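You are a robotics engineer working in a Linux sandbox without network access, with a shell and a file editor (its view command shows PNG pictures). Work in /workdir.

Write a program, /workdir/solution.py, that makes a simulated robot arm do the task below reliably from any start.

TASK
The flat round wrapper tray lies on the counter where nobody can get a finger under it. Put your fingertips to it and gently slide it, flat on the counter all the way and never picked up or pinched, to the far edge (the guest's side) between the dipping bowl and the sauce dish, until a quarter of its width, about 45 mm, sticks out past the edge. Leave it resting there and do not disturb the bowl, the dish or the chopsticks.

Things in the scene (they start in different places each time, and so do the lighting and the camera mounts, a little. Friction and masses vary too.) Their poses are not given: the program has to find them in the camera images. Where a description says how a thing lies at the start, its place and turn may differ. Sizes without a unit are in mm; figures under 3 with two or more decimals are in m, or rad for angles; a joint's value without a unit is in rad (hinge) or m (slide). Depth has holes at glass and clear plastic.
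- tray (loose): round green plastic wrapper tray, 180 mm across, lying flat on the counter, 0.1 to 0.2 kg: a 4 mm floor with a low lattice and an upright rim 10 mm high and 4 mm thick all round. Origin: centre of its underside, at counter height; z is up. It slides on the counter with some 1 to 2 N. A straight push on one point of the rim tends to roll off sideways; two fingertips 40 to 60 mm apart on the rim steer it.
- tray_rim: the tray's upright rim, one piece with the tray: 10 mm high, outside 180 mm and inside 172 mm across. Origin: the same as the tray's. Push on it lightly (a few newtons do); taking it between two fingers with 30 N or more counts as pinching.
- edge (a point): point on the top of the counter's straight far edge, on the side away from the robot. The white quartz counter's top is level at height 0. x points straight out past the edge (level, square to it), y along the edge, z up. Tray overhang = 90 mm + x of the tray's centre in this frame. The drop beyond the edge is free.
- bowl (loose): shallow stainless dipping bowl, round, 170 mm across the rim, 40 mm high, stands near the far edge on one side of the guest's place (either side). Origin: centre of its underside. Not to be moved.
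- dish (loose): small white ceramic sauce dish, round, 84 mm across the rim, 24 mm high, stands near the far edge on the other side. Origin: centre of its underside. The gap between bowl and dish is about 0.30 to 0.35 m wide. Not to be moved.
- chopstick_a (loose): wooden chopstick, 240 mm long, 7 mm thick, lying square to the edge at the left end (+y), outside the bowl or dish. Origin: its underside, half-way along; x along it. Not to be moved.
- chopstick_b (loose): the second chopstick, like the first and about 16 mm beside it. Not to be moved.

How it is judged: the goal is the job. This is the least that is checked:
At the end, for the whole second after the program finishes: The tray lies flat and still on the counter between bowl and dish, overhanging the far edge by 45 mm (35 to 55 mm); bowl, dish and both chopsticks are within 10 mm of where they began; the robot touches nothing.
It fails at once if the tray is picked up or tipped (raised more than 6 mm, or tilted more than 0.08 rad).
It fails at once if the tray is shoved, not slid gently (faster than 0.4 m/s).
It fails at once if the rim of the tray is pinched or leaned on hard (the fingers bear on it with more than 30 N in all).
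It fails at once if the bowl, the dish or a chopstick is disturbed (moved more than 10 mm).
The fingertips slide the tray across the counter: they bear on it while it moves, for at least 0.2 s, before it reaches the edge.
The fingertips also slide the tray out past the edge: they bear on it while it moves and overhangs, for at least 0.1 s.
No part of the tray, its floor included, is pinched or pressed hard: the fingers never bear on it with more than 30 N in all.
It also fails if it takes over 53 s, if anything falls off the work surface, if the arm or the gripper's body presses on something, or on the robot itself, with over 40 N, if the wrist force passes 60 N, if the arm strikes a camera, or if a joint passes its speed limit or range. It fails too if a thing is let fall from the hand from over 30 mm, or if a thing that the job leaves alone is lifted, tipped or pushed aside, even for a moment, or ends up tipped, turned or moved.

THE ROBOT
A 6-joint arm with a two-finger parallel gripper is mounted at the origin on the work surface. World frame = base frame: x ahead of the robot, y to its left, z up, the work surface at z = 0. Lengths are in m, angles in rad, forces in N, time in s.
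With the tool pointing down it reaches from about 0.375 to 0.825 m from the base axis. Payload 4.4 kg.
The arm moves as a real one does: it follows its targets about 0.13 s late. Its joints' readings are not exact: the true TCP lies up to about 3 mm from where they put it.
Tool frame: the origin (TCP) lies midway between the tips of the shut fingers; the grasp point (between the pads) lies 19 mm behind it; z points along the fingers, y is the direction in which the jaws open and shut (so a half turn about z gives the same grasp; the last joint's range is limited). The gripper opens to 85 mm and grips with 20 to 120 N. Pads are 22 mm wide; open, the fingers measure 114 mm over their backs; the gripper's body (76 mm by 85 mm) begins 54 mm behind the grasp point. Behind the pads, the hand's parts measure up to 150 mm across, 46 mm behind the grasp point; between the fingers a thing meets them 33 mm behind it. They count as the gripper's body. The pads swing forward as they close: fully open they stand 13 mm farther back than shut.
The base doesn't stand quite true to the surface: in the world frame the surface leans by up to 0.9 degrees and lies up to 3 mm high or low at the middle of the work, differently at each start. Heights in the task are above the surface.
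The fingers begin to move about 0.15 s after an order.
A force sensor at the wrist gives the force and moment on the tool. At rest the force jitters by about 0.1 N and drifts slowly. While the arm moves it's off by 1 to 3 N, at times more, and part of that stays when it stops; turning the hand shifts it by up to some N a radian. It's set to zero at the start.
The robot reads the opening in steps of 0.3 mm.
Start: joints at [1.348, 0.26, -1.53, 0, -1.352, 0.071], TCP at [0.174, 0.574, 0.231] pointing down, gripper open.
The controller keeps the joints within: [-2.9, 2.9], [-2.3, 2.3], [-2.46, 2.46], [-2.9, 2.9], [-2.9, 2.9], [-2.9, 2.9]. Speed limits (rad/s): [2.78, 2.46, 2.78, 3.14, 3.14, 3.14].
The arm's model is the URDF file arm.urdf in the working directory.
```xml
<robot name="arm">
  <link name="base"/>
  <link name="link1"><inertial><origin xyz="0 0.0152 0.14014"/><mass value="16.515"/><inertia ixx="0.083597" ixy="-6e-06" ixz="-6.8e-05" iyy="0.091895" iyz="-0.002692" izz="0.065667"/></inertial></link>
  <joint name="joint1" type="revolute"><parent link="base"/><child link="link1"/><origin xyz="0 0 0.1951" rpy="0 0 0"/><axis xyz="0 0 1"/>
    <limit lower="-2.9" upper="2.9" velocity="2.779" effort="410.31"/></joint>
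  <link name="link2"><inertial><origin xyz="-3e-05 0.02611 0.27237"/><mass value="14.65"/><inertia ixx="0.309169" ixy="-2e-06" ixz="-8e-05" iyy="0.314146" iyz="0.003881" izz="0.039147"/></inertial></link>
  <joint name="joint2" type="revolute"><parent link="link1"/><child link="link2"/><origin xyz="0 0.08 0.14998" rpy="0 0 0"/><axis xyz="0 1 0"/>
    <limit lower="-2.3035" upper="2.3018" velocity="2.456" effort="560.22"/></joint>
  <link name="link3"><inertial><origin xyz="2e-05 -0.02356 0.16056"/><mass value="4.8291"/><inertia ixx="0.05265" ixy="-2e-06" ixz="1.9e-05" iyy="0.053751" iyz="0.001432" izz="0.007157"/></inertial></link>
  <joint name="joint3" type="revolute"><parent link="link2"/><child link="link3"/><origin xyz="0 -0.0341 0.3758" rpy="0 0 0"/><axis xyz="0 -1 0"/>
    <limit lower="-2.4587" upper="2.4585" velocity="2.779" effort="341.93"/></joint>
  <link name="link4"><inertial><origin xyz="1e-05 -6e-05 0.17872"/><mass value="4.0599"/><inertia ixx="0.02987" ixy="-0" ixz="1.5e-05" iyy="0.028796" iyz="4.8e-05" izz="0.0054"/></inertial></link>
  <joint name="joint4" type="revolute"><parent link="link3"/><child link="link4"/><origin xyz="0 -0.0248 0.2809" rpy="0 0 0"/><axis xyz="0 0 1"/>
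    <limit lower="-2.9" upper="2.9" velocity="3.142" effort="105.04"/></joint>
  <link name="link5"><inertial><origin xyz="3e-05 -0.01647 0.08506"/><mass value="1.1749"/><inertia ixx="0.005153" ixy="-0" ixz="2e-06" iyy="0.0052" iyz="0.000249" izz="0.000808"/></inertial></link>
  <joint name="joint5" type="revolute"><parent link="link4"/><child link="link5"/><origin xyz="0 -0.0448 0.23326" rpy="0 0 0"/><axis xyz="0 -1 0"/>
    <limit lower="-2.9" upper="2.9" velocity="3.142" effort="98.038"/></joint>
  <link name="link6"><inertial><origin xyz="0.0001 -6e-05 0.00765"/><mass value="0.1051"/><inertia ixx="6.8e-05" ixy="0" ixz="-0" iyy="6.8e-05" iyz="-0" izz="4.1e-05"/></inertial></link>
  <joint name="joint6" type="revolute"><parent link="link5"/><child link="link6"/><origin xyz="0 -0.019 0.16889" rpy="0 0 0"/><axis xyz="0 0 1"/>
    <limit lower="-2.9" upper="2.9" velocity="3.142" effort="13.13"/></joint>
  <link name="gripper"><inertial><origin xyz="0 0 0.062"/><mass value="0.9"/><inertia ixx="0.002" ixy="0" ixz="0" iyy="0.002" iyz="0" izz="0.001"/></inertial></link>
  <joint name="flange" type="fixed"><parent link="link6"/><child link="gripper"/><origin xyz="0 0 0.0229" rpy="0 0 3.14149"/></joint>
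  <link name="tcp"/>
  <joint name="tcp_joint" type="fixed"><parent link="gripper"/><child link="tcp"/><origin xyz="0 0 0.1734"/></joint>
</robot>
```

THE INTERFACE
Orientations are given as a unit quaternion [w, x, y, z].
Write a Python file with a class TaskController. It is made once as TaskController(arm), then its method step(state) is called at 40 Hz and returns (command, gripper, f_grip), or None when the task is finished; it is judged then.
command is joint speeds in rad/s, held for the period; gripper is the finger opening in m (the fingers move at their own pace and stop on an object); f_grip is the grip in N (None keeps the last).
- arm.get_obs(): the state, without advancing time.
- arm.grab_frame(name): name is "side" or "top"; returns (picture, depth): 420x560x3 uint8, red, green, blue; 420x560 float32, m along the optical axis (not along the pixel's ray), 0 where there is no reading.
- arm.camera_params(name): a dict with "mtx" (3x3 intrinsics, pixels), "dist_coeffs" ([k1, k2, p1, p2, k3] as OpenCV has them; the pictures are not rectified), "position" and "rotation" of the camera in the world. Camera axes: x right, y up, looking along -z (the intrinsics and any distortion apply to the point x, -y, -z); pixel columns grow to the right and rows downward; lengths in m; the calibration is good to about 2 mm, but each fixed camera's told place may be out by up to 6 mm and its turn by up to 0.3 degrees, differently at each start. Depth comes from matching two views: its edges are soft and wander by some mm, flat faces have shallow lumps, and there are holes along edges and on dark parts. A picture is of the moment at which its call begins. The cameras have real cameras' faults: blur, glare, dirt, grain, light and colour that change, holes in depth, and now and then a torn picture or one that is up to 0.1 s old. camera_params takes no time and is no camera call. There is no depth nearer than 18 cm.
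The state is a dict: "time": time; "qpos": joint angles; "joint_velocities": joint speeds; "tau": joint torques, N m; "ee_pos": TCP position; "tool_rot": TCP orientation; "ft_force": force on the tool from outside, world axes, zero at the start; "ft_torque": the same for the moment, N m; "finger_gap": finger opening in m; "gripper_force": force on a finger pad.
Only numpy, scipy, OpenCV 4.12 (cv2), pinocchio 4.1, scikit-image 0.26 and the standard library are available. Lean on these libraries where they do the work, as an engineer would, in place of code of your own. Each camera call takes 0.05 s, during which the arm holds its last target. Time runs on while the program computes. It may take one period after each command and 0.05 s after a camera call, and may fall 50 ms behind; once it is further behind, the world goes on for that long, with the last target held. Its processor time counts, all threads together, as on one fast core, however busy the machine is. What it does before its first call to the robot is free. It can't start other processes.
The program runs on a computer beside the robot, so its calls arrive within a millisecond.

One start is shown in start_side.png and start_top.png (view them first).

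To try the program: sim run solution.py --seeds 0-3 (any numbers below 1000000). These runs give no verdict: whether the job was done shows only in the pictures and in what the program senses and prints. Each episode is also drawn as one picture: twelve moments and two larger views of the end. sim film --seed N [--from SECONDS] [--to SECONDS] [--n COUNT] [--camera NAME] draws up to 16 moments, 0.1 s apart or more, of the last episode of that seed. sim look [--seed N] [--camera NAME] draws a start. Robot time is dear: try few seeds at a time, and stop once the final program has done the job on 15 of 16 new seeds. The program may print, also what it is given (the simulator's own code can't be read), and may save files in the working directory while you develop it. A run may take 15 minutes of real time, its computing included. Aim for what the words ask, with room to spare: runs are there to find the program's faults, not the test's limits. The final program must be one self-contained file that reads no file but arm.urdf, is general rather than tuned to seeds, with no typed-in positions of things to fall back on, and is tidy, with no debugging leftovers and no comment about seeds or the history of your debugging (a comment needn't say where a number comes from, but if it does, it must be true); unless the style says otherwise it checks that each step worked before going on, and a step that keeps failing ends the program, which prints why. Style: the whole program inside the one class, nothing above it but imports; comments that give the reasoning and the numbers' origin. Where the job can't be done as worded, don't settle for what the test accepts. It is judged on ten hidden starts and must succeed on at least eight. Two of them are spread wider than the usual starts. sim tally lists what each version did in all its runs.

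View /workdir/start_side.png

View /workdir/start_top.png

```bash
cd /workdir; ls -la; sim --help; sim run --help; sim look --help; sim film --help; nproc
```

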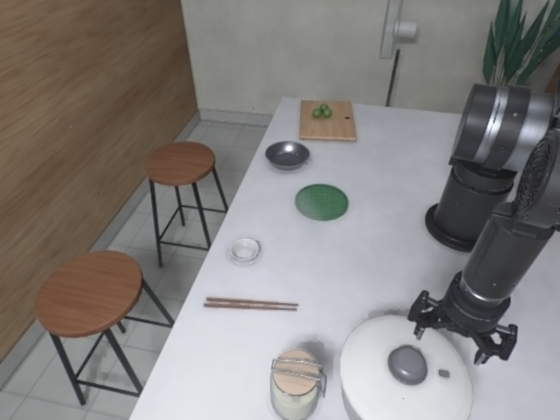

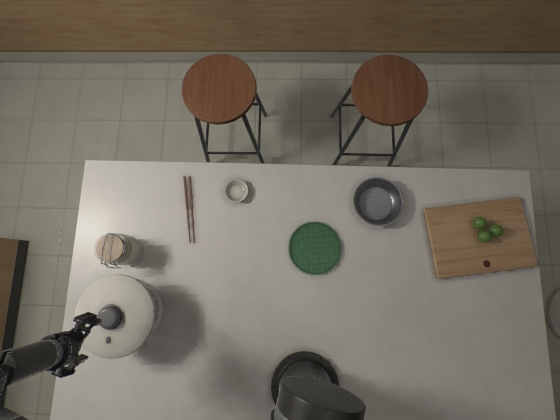

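```text
total 496
drwxr-xr-x  3 agent agent   4096 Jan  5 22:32 .
drwxr-xr-x 23 root  root    4096 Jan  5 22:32 ..
-rw-r--r--  1 agent agent   3039 Jan  1  1970 arm.urdf
drwxr-xr-x  2 agent agent   4096 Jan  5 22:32 pics
-rw-r--r--  1 agent agent 238207 Jan  1  1970 start_side.png
-rw-r--r--  1 agent agent 245879 Jan  1  1970 start_top.png
usage: sim [-h] {run,look,film,tally} ...

positional arguments:
  {run,look,film,tally}

options:
  -h, --help            show this help message and exit
usage: sim run [-h] [--seeds SEEDS] [--film] program

positional arguments:
  program

options:
  -h, --help     show this help message and exit
  --seeds SEEDS
  --film
usage: sim look [-h] [--seed SEED] [--camera CAMERA]

options:
  -h, --help       show this help message and exit
  --seed SEED
  --camera CAMERA
usage: sim film [-h] [--seed SEED] [--from START] [--to STOP] [--n N]
                [--camera CAMERA]

options:
  -h, --help       show this help message and exit
  --seed SEED
  --from START
  --to STOP
  --n N
  --camera CAMERA
4
```

```bash
cd /workdir; mkdir -p data; cat > cap.py <<'E'
import numpy as np, pickle, os
class TaskController:
    def __init__(s, arm): s.arm=arm
    def step(s, st):
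        d={'st':st}
        for n in ('top','side'):
            d[n]=(s.arm.camera_params(n),[s.arm.grab_frame(n) for _ in range(5)])
        k=int(abs(d['top'][0]['position'][0])*1e7)
        pickle.dump(d,open(f'/workdir/data/c{k}.pkl','wb'))
        print(k,d['top'][0],d['side'][0],st)
        return None
E
sim run cap.py --seeds 0-5; ls data pics
```

```text
seed 0: ran (1.8 s)
  peaks (forces smoothed over 0.04 s; joint_speed as a share of its limit): {'wrist_N': 0.03, 'joint_speed': 0.0}
  printed:
    3536209 {'mtx': array([[342.39625,   0.     , 277.02375],
           [  0.     , 341.8975 , 207.42625],
           [  0.     ,   0.     ,   1.     ]]), 'dist_coeffs': array([-0.05383,  0.0624 ,  0.00013,  0.00065, -0.02057]), 'position': array([0.35362092, 0.06282083, 1.15727158]), 'rotation': array([-0.69385444, -0.07393331,  0.06840854,  0.71303587])} {'mtx': array([[372.89,   0.  , 279.5 ],
           [  0.  , 372.89, 209.5 ],
           [  0.  ,   0.  ,   1.  ]]), 'dist_coeffs': array([-0.05,  0.06,  0.  ,  0.  ,  0.  ]), 'position': array([0.38163631, 0.90671126, 0.818721  ]), 'rotation': array([-0.11631577, -0.04396671,  0.40168637,  0.90729578])} {'time': 0.0, 'qpos': array([ 1.34819040e+00,  2.60507699e-01, -1.53042821e+00,  8.09148175e-05,
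           -1.35169794e+00,  7.12757370e-02]), 'joint_velocities': array([ 4.16113646e-04, -3.04626958e-04, -1.08517009e-03, -4.19564297e-04,
           -9.10078018e-04, -7.06487979e-06]), 'tau': array([ 4.62229558e-02, -5.70792660e+01,  4.64895081e+01, -1.35256064e+00,
           -4.25757150e-02,  1.55362781e-02]), 'ee_pos': array([0.17367649, 0.57398558, 0.23073044]), 'tool_rot': array([ 3.09263724e-04,  8.02991422e-01,  5.95990356e-01, -4.20635543e-04]), 'ft_force': array([0., 0., 0.]), 'ft_torque': array([-5.44905302e-05, -7.66699168e-04,  4.63784300e-04]), 'gripper_force': 0.0, 'finger_gap': 0.08552599999999999}
seed 1: ran (1.8 s)
  peaks (forces smoothed over 0.04 s; joint_speed as a share of its limit): {'wrist_N': 0.05, 'joint_speed': 0.0}
  printed:
    3504414 {'mtx': array([[342.39625,   0.     , 277.02375],
           [  0.     , 341.8975 , 207.42625],
           [  0.     ,   0.     ,   1.     ]]), 'dist_coeffs': array([-0.05383,  0.0624 ,  0.00013,  0.00065, -0.02057]), 'position': array([0.35044143, 0.08402357, 1.17845671]), 'rotation': array([-0.68882843, -0.07116399,  0.06833734,  0.71817901])} {'mtx': array([[372.89,   0.  , 279.5 ],
           [  0.  , 372.89, 209.5 ],
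           [  0.  ,   0.  ,   1.  ]]), 'dist_coeffs': array([-0.05,  0.06,  0.  ,  0.  ,  0.  ]), 'position': array([0.39123226, 0.9285242 , 0.82500505]), 'rotation': array([-0.0980913 , -0.04517402,  0.40117993,  0.90961095])} {'time': 0.0, 'qpos': array([ 1.34820965e+00,  2.60511535e-01, -1.53044582e+00,  7.17935869e-05,
           -1.35169695e+00,  7.13054805e-02]), 'joint_velocities': array([-9.64068483e-05,  5.02309556e-05, -5.72267801e-04,  1.88829931e-04,
            3.60347617e-04,  9.29086548e-04]), 'tau': array([-7.20944127e-01, -5.63669843e+01,  4.66799958e+01, -1.38175435e+00,
            3.60881675e-02,  3.61268655e-02]), 'ee_pos': array([0.17366677, 0.57398005, 0.23071988]), 'tool_rot': array([ 3.19317508e-04,  8.02993953e-01,  5.95986937e-01, -4.25488754e-04]), 'ft_force': array([0., 0., 0.]), 'ft_torque': array([0.00888648, 0.00592398, 0.00334852]), 'gripper_force': 0.0, 'finger_gap': 0.08552599999999999}
seed 2: ran (1.8 s)
  peaks (forces smoothed over 0.04 s; joint_speed as a share of its limit): {'wrist_N': 0.02, 'joint_speed': 0.0}
  printed:
    3441299 {'mtx': array([[342.39625,   0.     , 277.02375],
           [  0.     , 341.8975 , 207.42625],
           [  0.     ,   0.     ,   1.     ]]), 'dist_coeffs': array([-0.05383,  0.0624 ,  0.00013,  0.00065, -0.02057]), 'position': array([0.34412992, 0.08772598, 1.1799505 ]), 'rotation': array([-0.66355207, -0.07252597,  0.07471492,  0.74084838])} {'mtx': array([[372.89,   0.  , 279.5 ],
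           [  0.  , 372.89, 209.5 ],
           [  0.  ,   0.  ,   1.  ]]), 'dist_coeffs': array([-0.05,  0.06,  0.  ,  0.  ,  0.  ]), 'position': array([0.37503053, 0.92294316, 0.85293701]), 'rotation': array([-0.11484537, -0.05179331,  0.39672992,  0.90924879])} {'time': 0.0, 'qpos': array([ 1.34821503e+00,  2.60520048e-01, -1.53043620e+00,  7.93364672e-05,
           -1.35170638e+00,  7.13144134e-02]), 'joint_velocities': array([-2.94605355e-04, -4.73439999e-04,  6.43279147e-04,  4.78989595e-04,
            5.76538502e-05, -6.58122298e-04]), 'tau': array([ 2.30246381e-01, -5.73366645e+01,  4.64466296e+01, -1.34474106e+00,
           -5.07257511e-02, -2.78514624e-02]), 'ee_pos': array([0.17366107, 0.57398164, 0.23071915]), 'tool_rot': array([ 3.19241373e-04,  8.02995500e-01,  5.95984848e-01, -4.31043145e-04]), 'ft_force': array([0., 0., 0.]), 'ft_torque': array([-0.00013642,  0.00129101,  0.00097354]), 'gripper_force': 0.0, 'finger_gap': 0.08552599999999999}
seed 3: ran (1.8 s)
  peaks (forces smoothed over 0.04 s; joint_speed as a share of its limit): {'wrist_N': 0.03, 'joint_speed': 0.0}
  printed:
    3427218 {'mtx': array([[342.39625,   0.     , 277.02375],
           [  0.     , 341.8975 , 207.42625],
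           [  0.     ,   0.     ,   1.     ]]), 'dist_coeffs': array([-0.05383,  0.0624 ,  0.00013,  0.00065, -0.02057]), 'position': array([0.34272183, 0.07812187, 1.17623639]), 'rotation': array([ 0.71168034,  0.07148231, -0.06276612, -0.6960329 ])} {'mtx': array([[372.89,   0.  , 279.5 ],
           [  0.  , 372.89, 209.5 ],
           [  0.  ,   0.  ,   1.  ]]), 'dist_coeffs': array([-0.05,  0.06,  0.  ,  0.  ,  0.  ]), 'position': array([0.34892997, 0.93388054, 0.80783076]), 'rotation': array([-0.10728175, -0.05385334,  0.41748753,  0.90071894])} {'time': 0.0, 'qpos': array([ 1.34819669e+00,  2.60516016e-01, -1.53044797e+00,  7.55150572e-05,
           -1.35167957e+00,  7.12996369e-02]), 'joint_velocities': array([-0.00041269,  0.00047925,  0.00029222,  0.00045348, -0.00017968,
           -0.00032783]), 'tau': array([ 8.93309865e-01, -7.35125381e+01,  4.64853120e+01, -1.25871897e+00,
           -2.17589643e-02, -5.52702075e-03]), 'ee_pos': array([0.17367396, 0.57398273, 0.23071589]), 'tool_rot': array([ 3.14432400e-04,  8.02996316e-01,  5.95983757e-01, -4.22596336e-04]), 'ft_force': array([0., 0., 0.]), 'ft_torque': array([-0.00699583,  0.00109574,  0.0053331 ]), 'gripper_force': 0.0, 'finger_gap': 0.08552599999999999}
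seed 4: ran (1.8 s)
  peaks (forces smoothed over 0.04 s; joint_speed as a share of its limit): {'wrist_N': 0.07, 'joint_speed': 0.0}
  printed:
    3472909 {'mtx': array([[342.39625,   0.     , 277.02375],
           [  0.     , 341.8975 , 207.42625],
           [  0.     ,   0.     ,   1.     ]]), 'dist_coeffs': array([-0.05383,  0.0624 ,  0.00013,  0.00065, -0.02057]), 'position': array([0.34729093, 0.07308079, 1.18415995]), 'rotation': array([ 0.73460148,  0.07275502, -0.07020388, -0.67092384])} {'mtx': array([[372.89,   0.  , 279.5 ],
           [  0.  , 372.89, 209.5 ],
           [  0.  ,   0.  ,   1.  ]]), 'dist_coeffs': array([-0.05,  0.06,  0.  ,  0.  ,  0.  ]), 'position': array([0.4040314 , 0.90292661, 0.84037918]), 'rotation': array([-0.0932986 , -0.03282873,  0.39755782,  0.91223102])} {'time': 0.0, 'qpos': array([ 1.34821047e+00,  2.60511458e-01, -1.53044204e+00,  8.86154485e-05,
           -1.35169498e+00,  7.12989482e-02]), 'joint_velocities': array([-4.86517433e-05,  1.09944377e-04, -4.63987884e-04, -4.53357765e-04,
            2.47840681e-05,  2.39858132e-04]), 'tau': array([-5.43908921e-01, -5.63691754e+01,  4.66675786e+01, -1.36042648e+00,
           -3.45849336e-02, -2.12097808e-02]), 'ee_pos': array([0.17366095, 0.57398376, 0.23072078]), 'tool_rot': array([ 3.11190941e-04,  8.02992854e-01,  5.95988419e-01, -4.28628618e-04]), 'ft_force': array([0., 0., 0.]), 'ft_torque': array([ 0.00124101, -0.00232109,  0.01086158]), 'gripper_force': 0.0, 'finger_gap': 0.08552599999999999}
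seed 5: ran (1.8 s)
  peaks (forces smoothed over 0.04 s; joint_speed as a share of its limit): {'wrist_N': 0.05, 'joint_speed': 0.0}
  printed:
    3460920 {'mtx': array([[342.39625,   0.     , 277.02375],
           [  0.     , 341.8975 , 207.42625],
           [  0.     ,   0.     ,   1.     ]]), 'dist_coeffs': array([-0.05383,  0.0624 ,  0.00013,  0.00065, -0.02057]), 'position': array([0.34609203, 0.07986522, 1.16604875]), 'rotation': array([-0.69812555, -0.06800833,  0.07159491,  0.7091331 ])} {'mtx': array([[372.89,   0.  , 279.5 ],
           [  0.  , 372.89, 209.5 ],
           [  0.  ,   0.  ,   1.  ]]), 'dist_coeffs': array([-0.05,  0.06,  0.  ,  0.  ,  0.  ]), 'position': array([0.36425206, 0.91378928, 0.83893762]), 'rotation': array([-0.0977037 , -0.05613253,  0.4019949 ,  0.90868214])} {'time': 0.0, 'qpos': array([ 1.34820656e+00,  2.60509236e-01, -1.53044188e+00,  6.15457345e-05,
           -1.35168916e+00,  7.12848246e-02]), 'joint_velocities': array([ 0.00022598,  0.00094595,  0.0001965 , -0.0007381 , -0.00145233,
            0.00030056]), 'tau': array([ 6.91510185e-02, -5.75524681e+01,  3.57616353e+01, -1.32209029e+00,
           -1.01891922e-01,  1.80646556e-02]), 'ee_pos': array([0.17367324, 0.57398371, 0.23072387]), 'tool_rot': array([ 3.18532743e-04,  8.02988057e-01,  5.95994886e-01, -4.16910167e-04]), 'ft_force': array([0., 0., 0.]), 'ft_torque': array([-0.01045309, -0.00367647, -0.00089179]), 'gripper_force': 0.0, 'finger_gap': 0.08552599999999999}
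6 run
data:
c3427218.pkl
c3441299.pkl
c3460920.pkl
c3472909.pkl
c3504414.pkl
c3536209.pkl

pics:
```

```bash
cd /workdir; cat > an.py <<'E'
import numpy as np, pickle, glob, cv2
from scipy.spatial.transform import Rotation as Ro
F=['3536209','3504414','3441299','3427218','3472909','3460920']
def load(i): return pickle.load(open(f'data/c{F[i]}.pkl','rb'))
def RR(p): 
    q=p['rotation']; return Ro.from_quat([*q[1:],q[0]]).as_matrix()@np.diag([1,-1,-1])
def cloud(p,d):
    u,v=np.meshgrid(np.arange(560.),np.arange(420.))
    n=cv2.undistortPoints(np.dstack([u,v]).reshape(-1,1,2),p['mtx'],p['dist_coeffs']).reshape(420,560,2)
    r=np.dstack([n,np.ones((420,560))])@RR(p).T
    return p['position']+r*d[...,None]
if __name__=='__main__':
  for cam,sl in (('top',np.s_[130:310,140:460]),('side',np.s_[130:310,130:450])):
    rows=[]
    for i in range(6):
        p,fr=load(i)[cam]
        im=np.median([f[0] for f in fr],0).astype(np.uint8); D=np.array([f[1] for f in fr]); d=np.median(D,0)
        P=cloud(p,d)
        m=(d>0)&(abs(P[...,2])<.03)&(P[...,0]>.2)&(abs(P[...,1])<.45)
        for t in (.01,.005,.003,.003):
            c=np.linalg.lstsq(np.c_[P[m][:,:2],np.ones(m.sum())],P[m][:,2],rcond=None)[0]
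            h=P[...,2]-P[...,:2]@c[:2]-c[2]; m=(d>0)&(abs(h)<t)&(P[...,0]>.2)&(abs(P[...,1])<.45)
        print(cam,i,c,c@[.5,0,1],h[m].std(),np.median(D.std(0)[m]))
        hv=cv2.applyColorMap(np.clip((h+.01)/.04*255,0,255).astype(np.uint8),cv2.COLORMAP_TURBO); hv[d==0]=0
        rows.append(cv2.resize(np.hstack([fr[0][0][sl][...,::-1],hv[sl]]),None,fx=2.5,fy=2.5,interpolation=cv2.INTER_NEAREST))
    cv2.imwrite(f'{cam}A.png',np.vstack(rows[:3]));cv2.imwrite(f'{cam}B.png',np.vstack(rows[3:]))
E
python3 an.py
```

View /workdir/topA.png

View /workdir/topB.png

View /workdir/sideA.png

```text
top 0 [-0.0005758   0.00934491  0.00141631] 0.0011284145706996866 0.0013257896566828986 0.0018566878
top 1 [-0.01345509  0.00549615  0.00513036] -0.001597187344437978 0.0013668580461938839 0.0019179126
top 2 [0.0055983  0.01037701 0.00043492] 0.0032340701039651597 0.0013533830790443443 0.0019140891
top 3 [ 0.01589573  0.00074728 -0.01221321] -0.0042653457786683505 0.0013528263866420867 0.0019270352
top 4 [-0.00981633 -0.00300019  0.0055816 ] 0.0006734344336717778 0.0013460896568993224 0.0019359903
top 5 [ 0.00023192  0.01309682 -0.00514153] -0.005025570474459291 0.001340670252183507 0.0018996
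side 0 [-0.0038949   0.01014377 -0.0004272 ] -0.0023746484865935775 0.0013489004776093439 0.0024899854
side 1 [-0.01125736 -0.000802    0.00611955] 0.0004908723457282306 0.0014494626935840416 0.002691658
side 2 [ 0.00848141  0.01117993 -0.01024903] -0.006008321978832878 0.0013681931138054366 0.0025895864
side 3 [ 0.01608273 -0.00096035 -0.00719273] 0.0008486371226818865 0.0013199655082067369 0.0024273293
side 4 [-0.01007173 -0.00054469  0.00338101] -0.0016548518403690427 0.0013699620348047524 0.002435379
side 5 [ 0.00229594  0.01525271 -0.00298577] -0.0018377947644332292 0.0013826451102278612 0.0031626076
```

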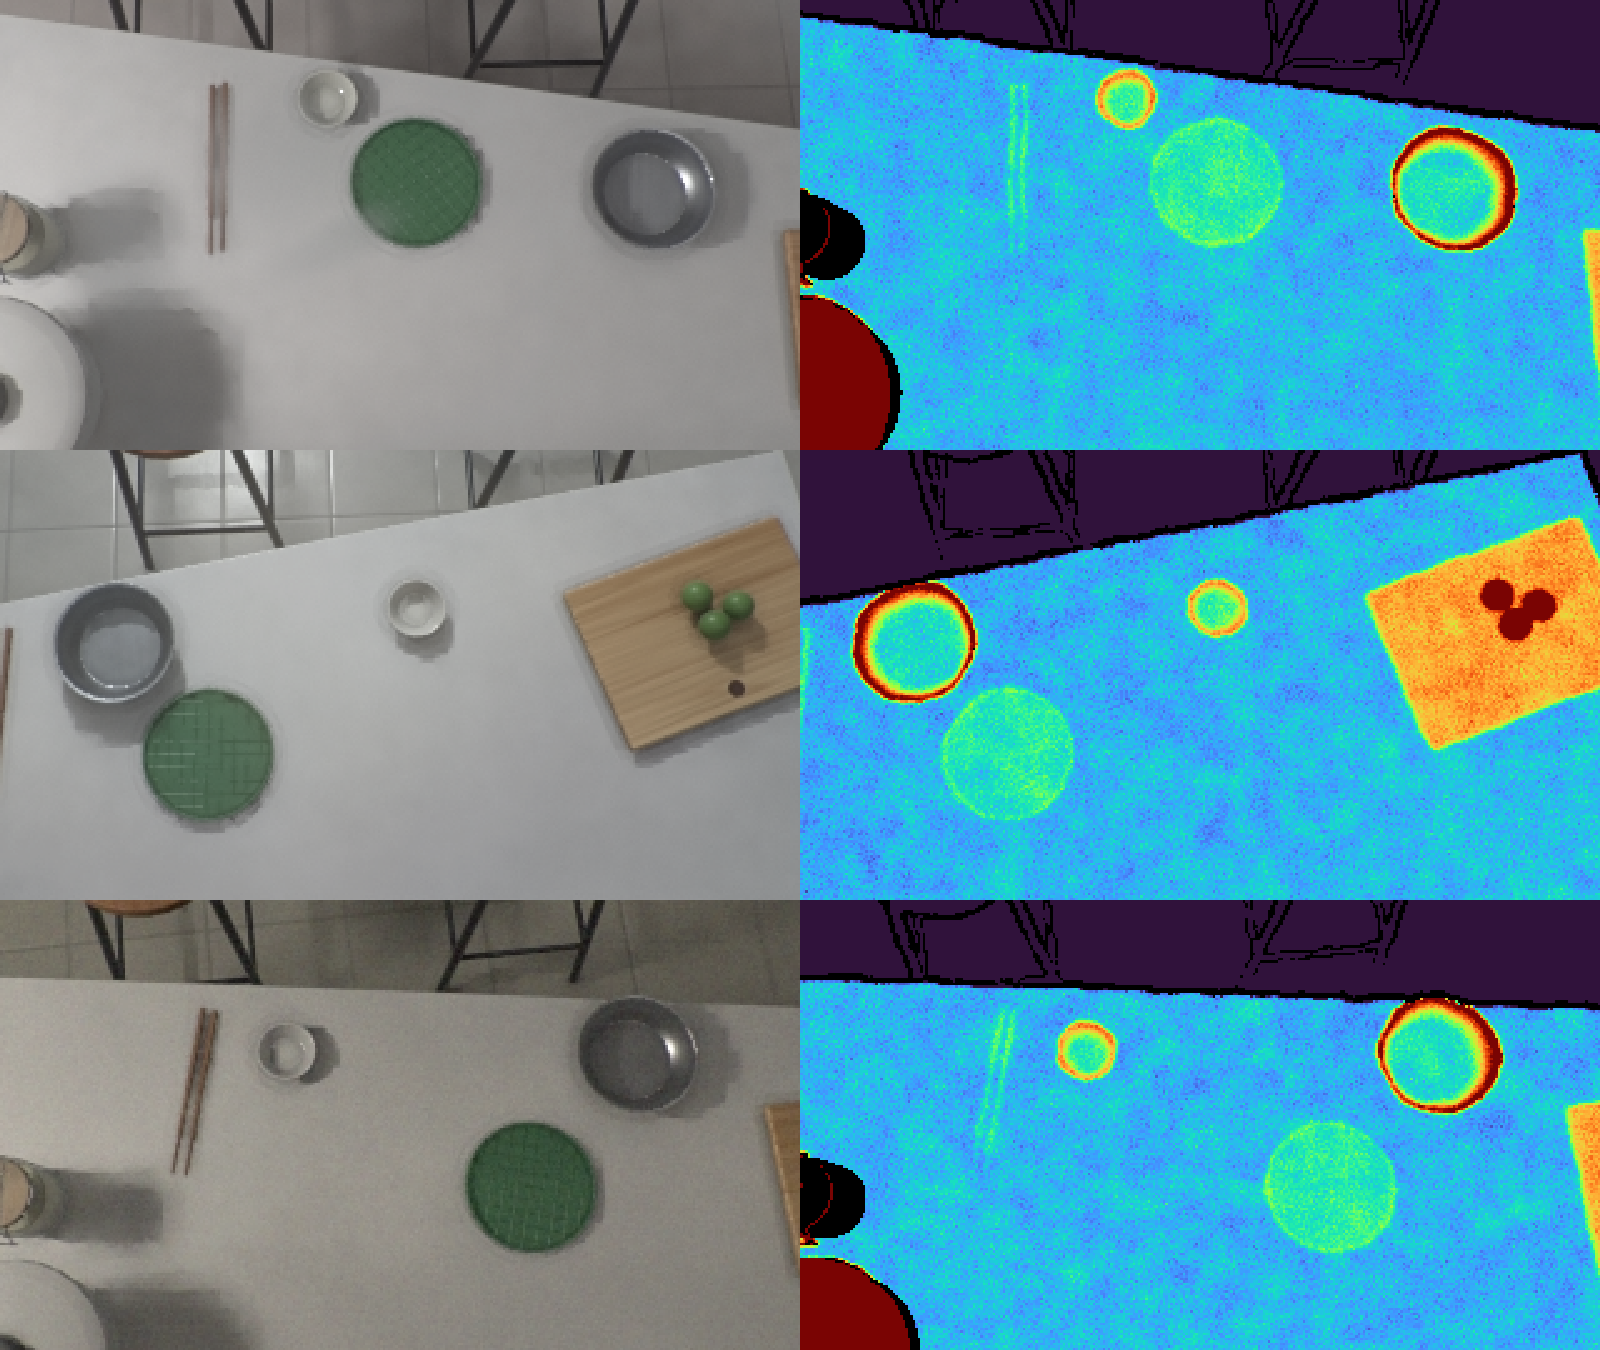

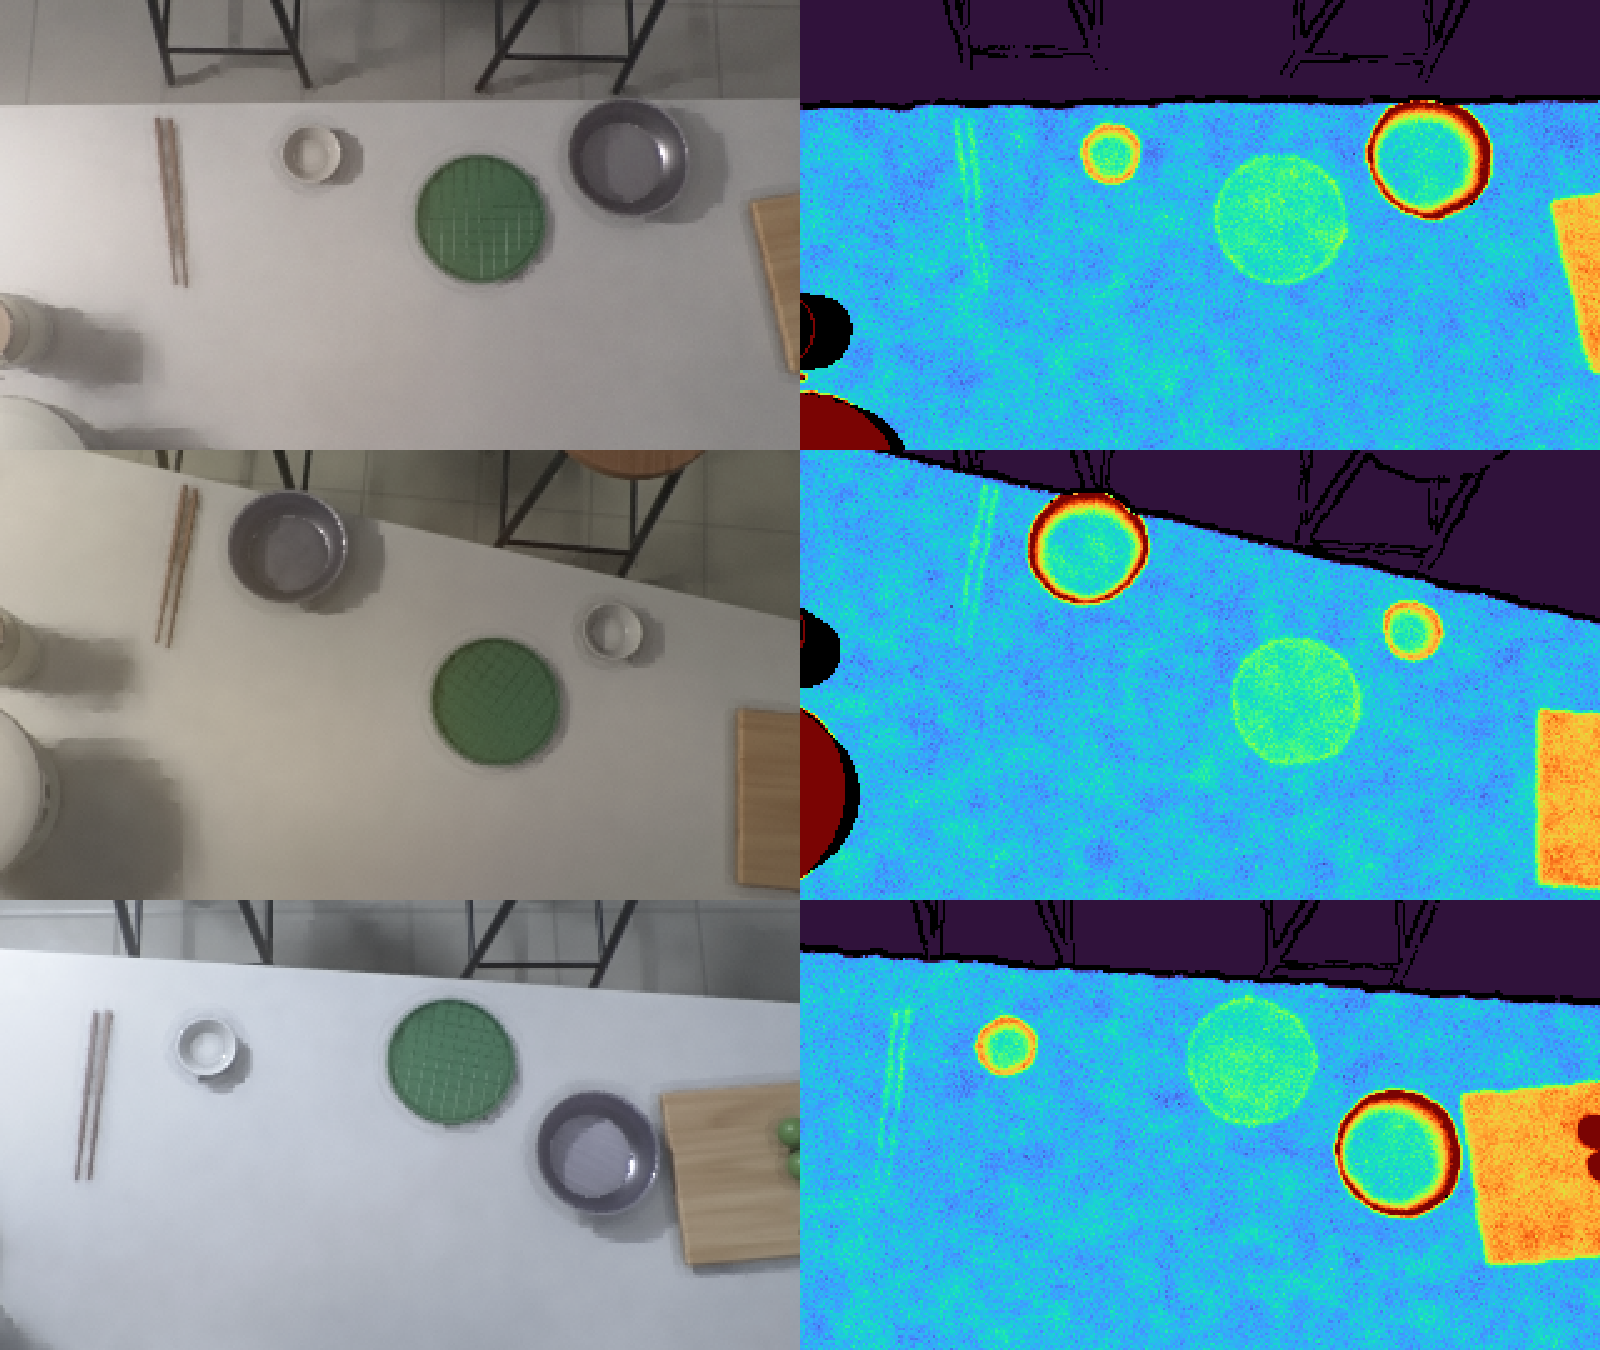

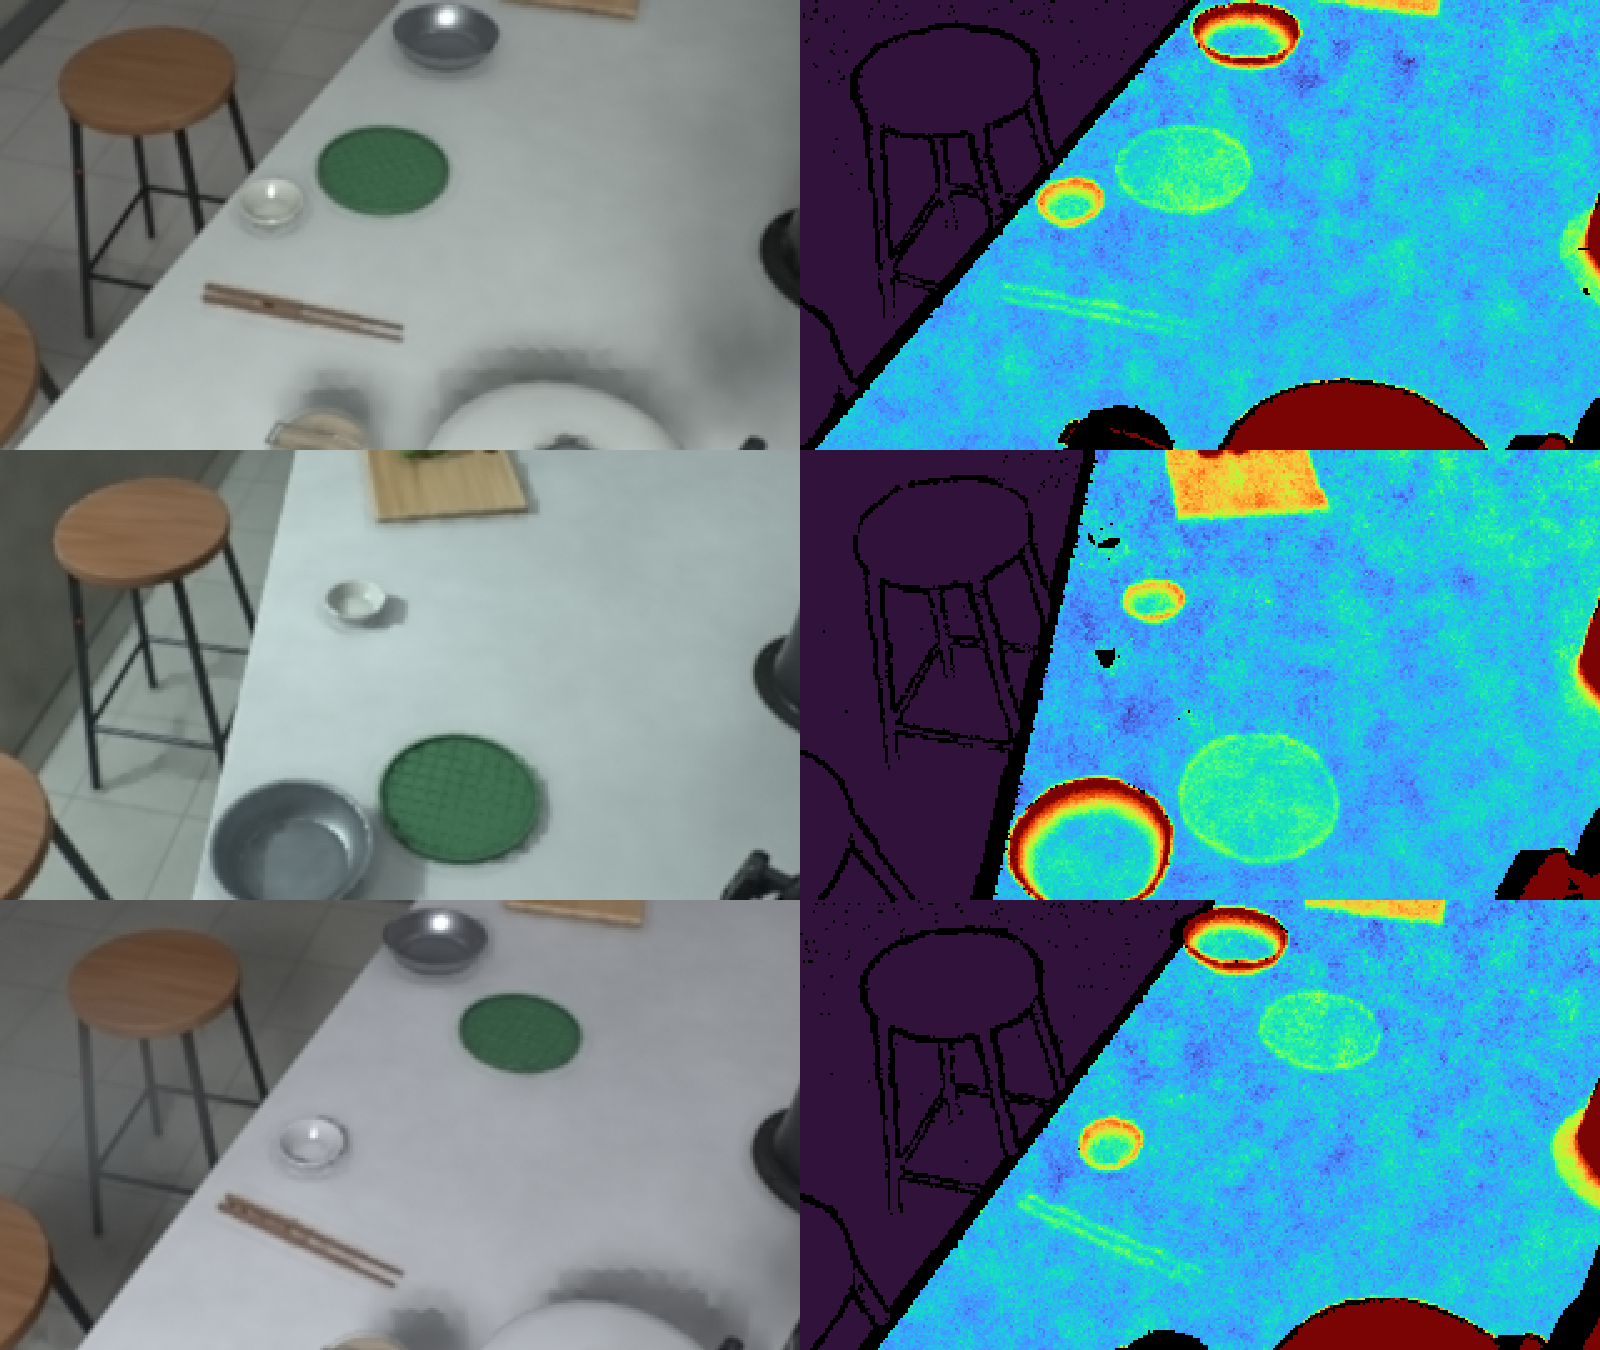

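```bash
cd /workdir; time sim look --seed 6 --camera top; for s in $(seq 7 35); do sim look --seed $s --camera top >/dev/null; done; ls pics; python3 -c "
import cv2,glob;print(cv2.imread(glob.glob('pics/*')[0]).shape)"
```

```text
picture: /workdir/pics/look_1.png
look_1.png
look_10.png
look_11.png
look_12.png
look_13.png
look_14.png
look_15.png
look_16.png
look_17.png
look_18.png
look_19.png
look_2.png
look_20.png
look_21.png
look_22.png
look_23.png
look_24.png
look_25.png
look_26.png
look_27.png
look_28.png
look_29.png
look_3.png
look_30.png
look_4.png
look_5.png
look_6.png
look_7.png
look_8.png
look_9.png
(420, 560, 3)

real	0m3.124s
user	0m0.046s
sys	0m0.007s
```

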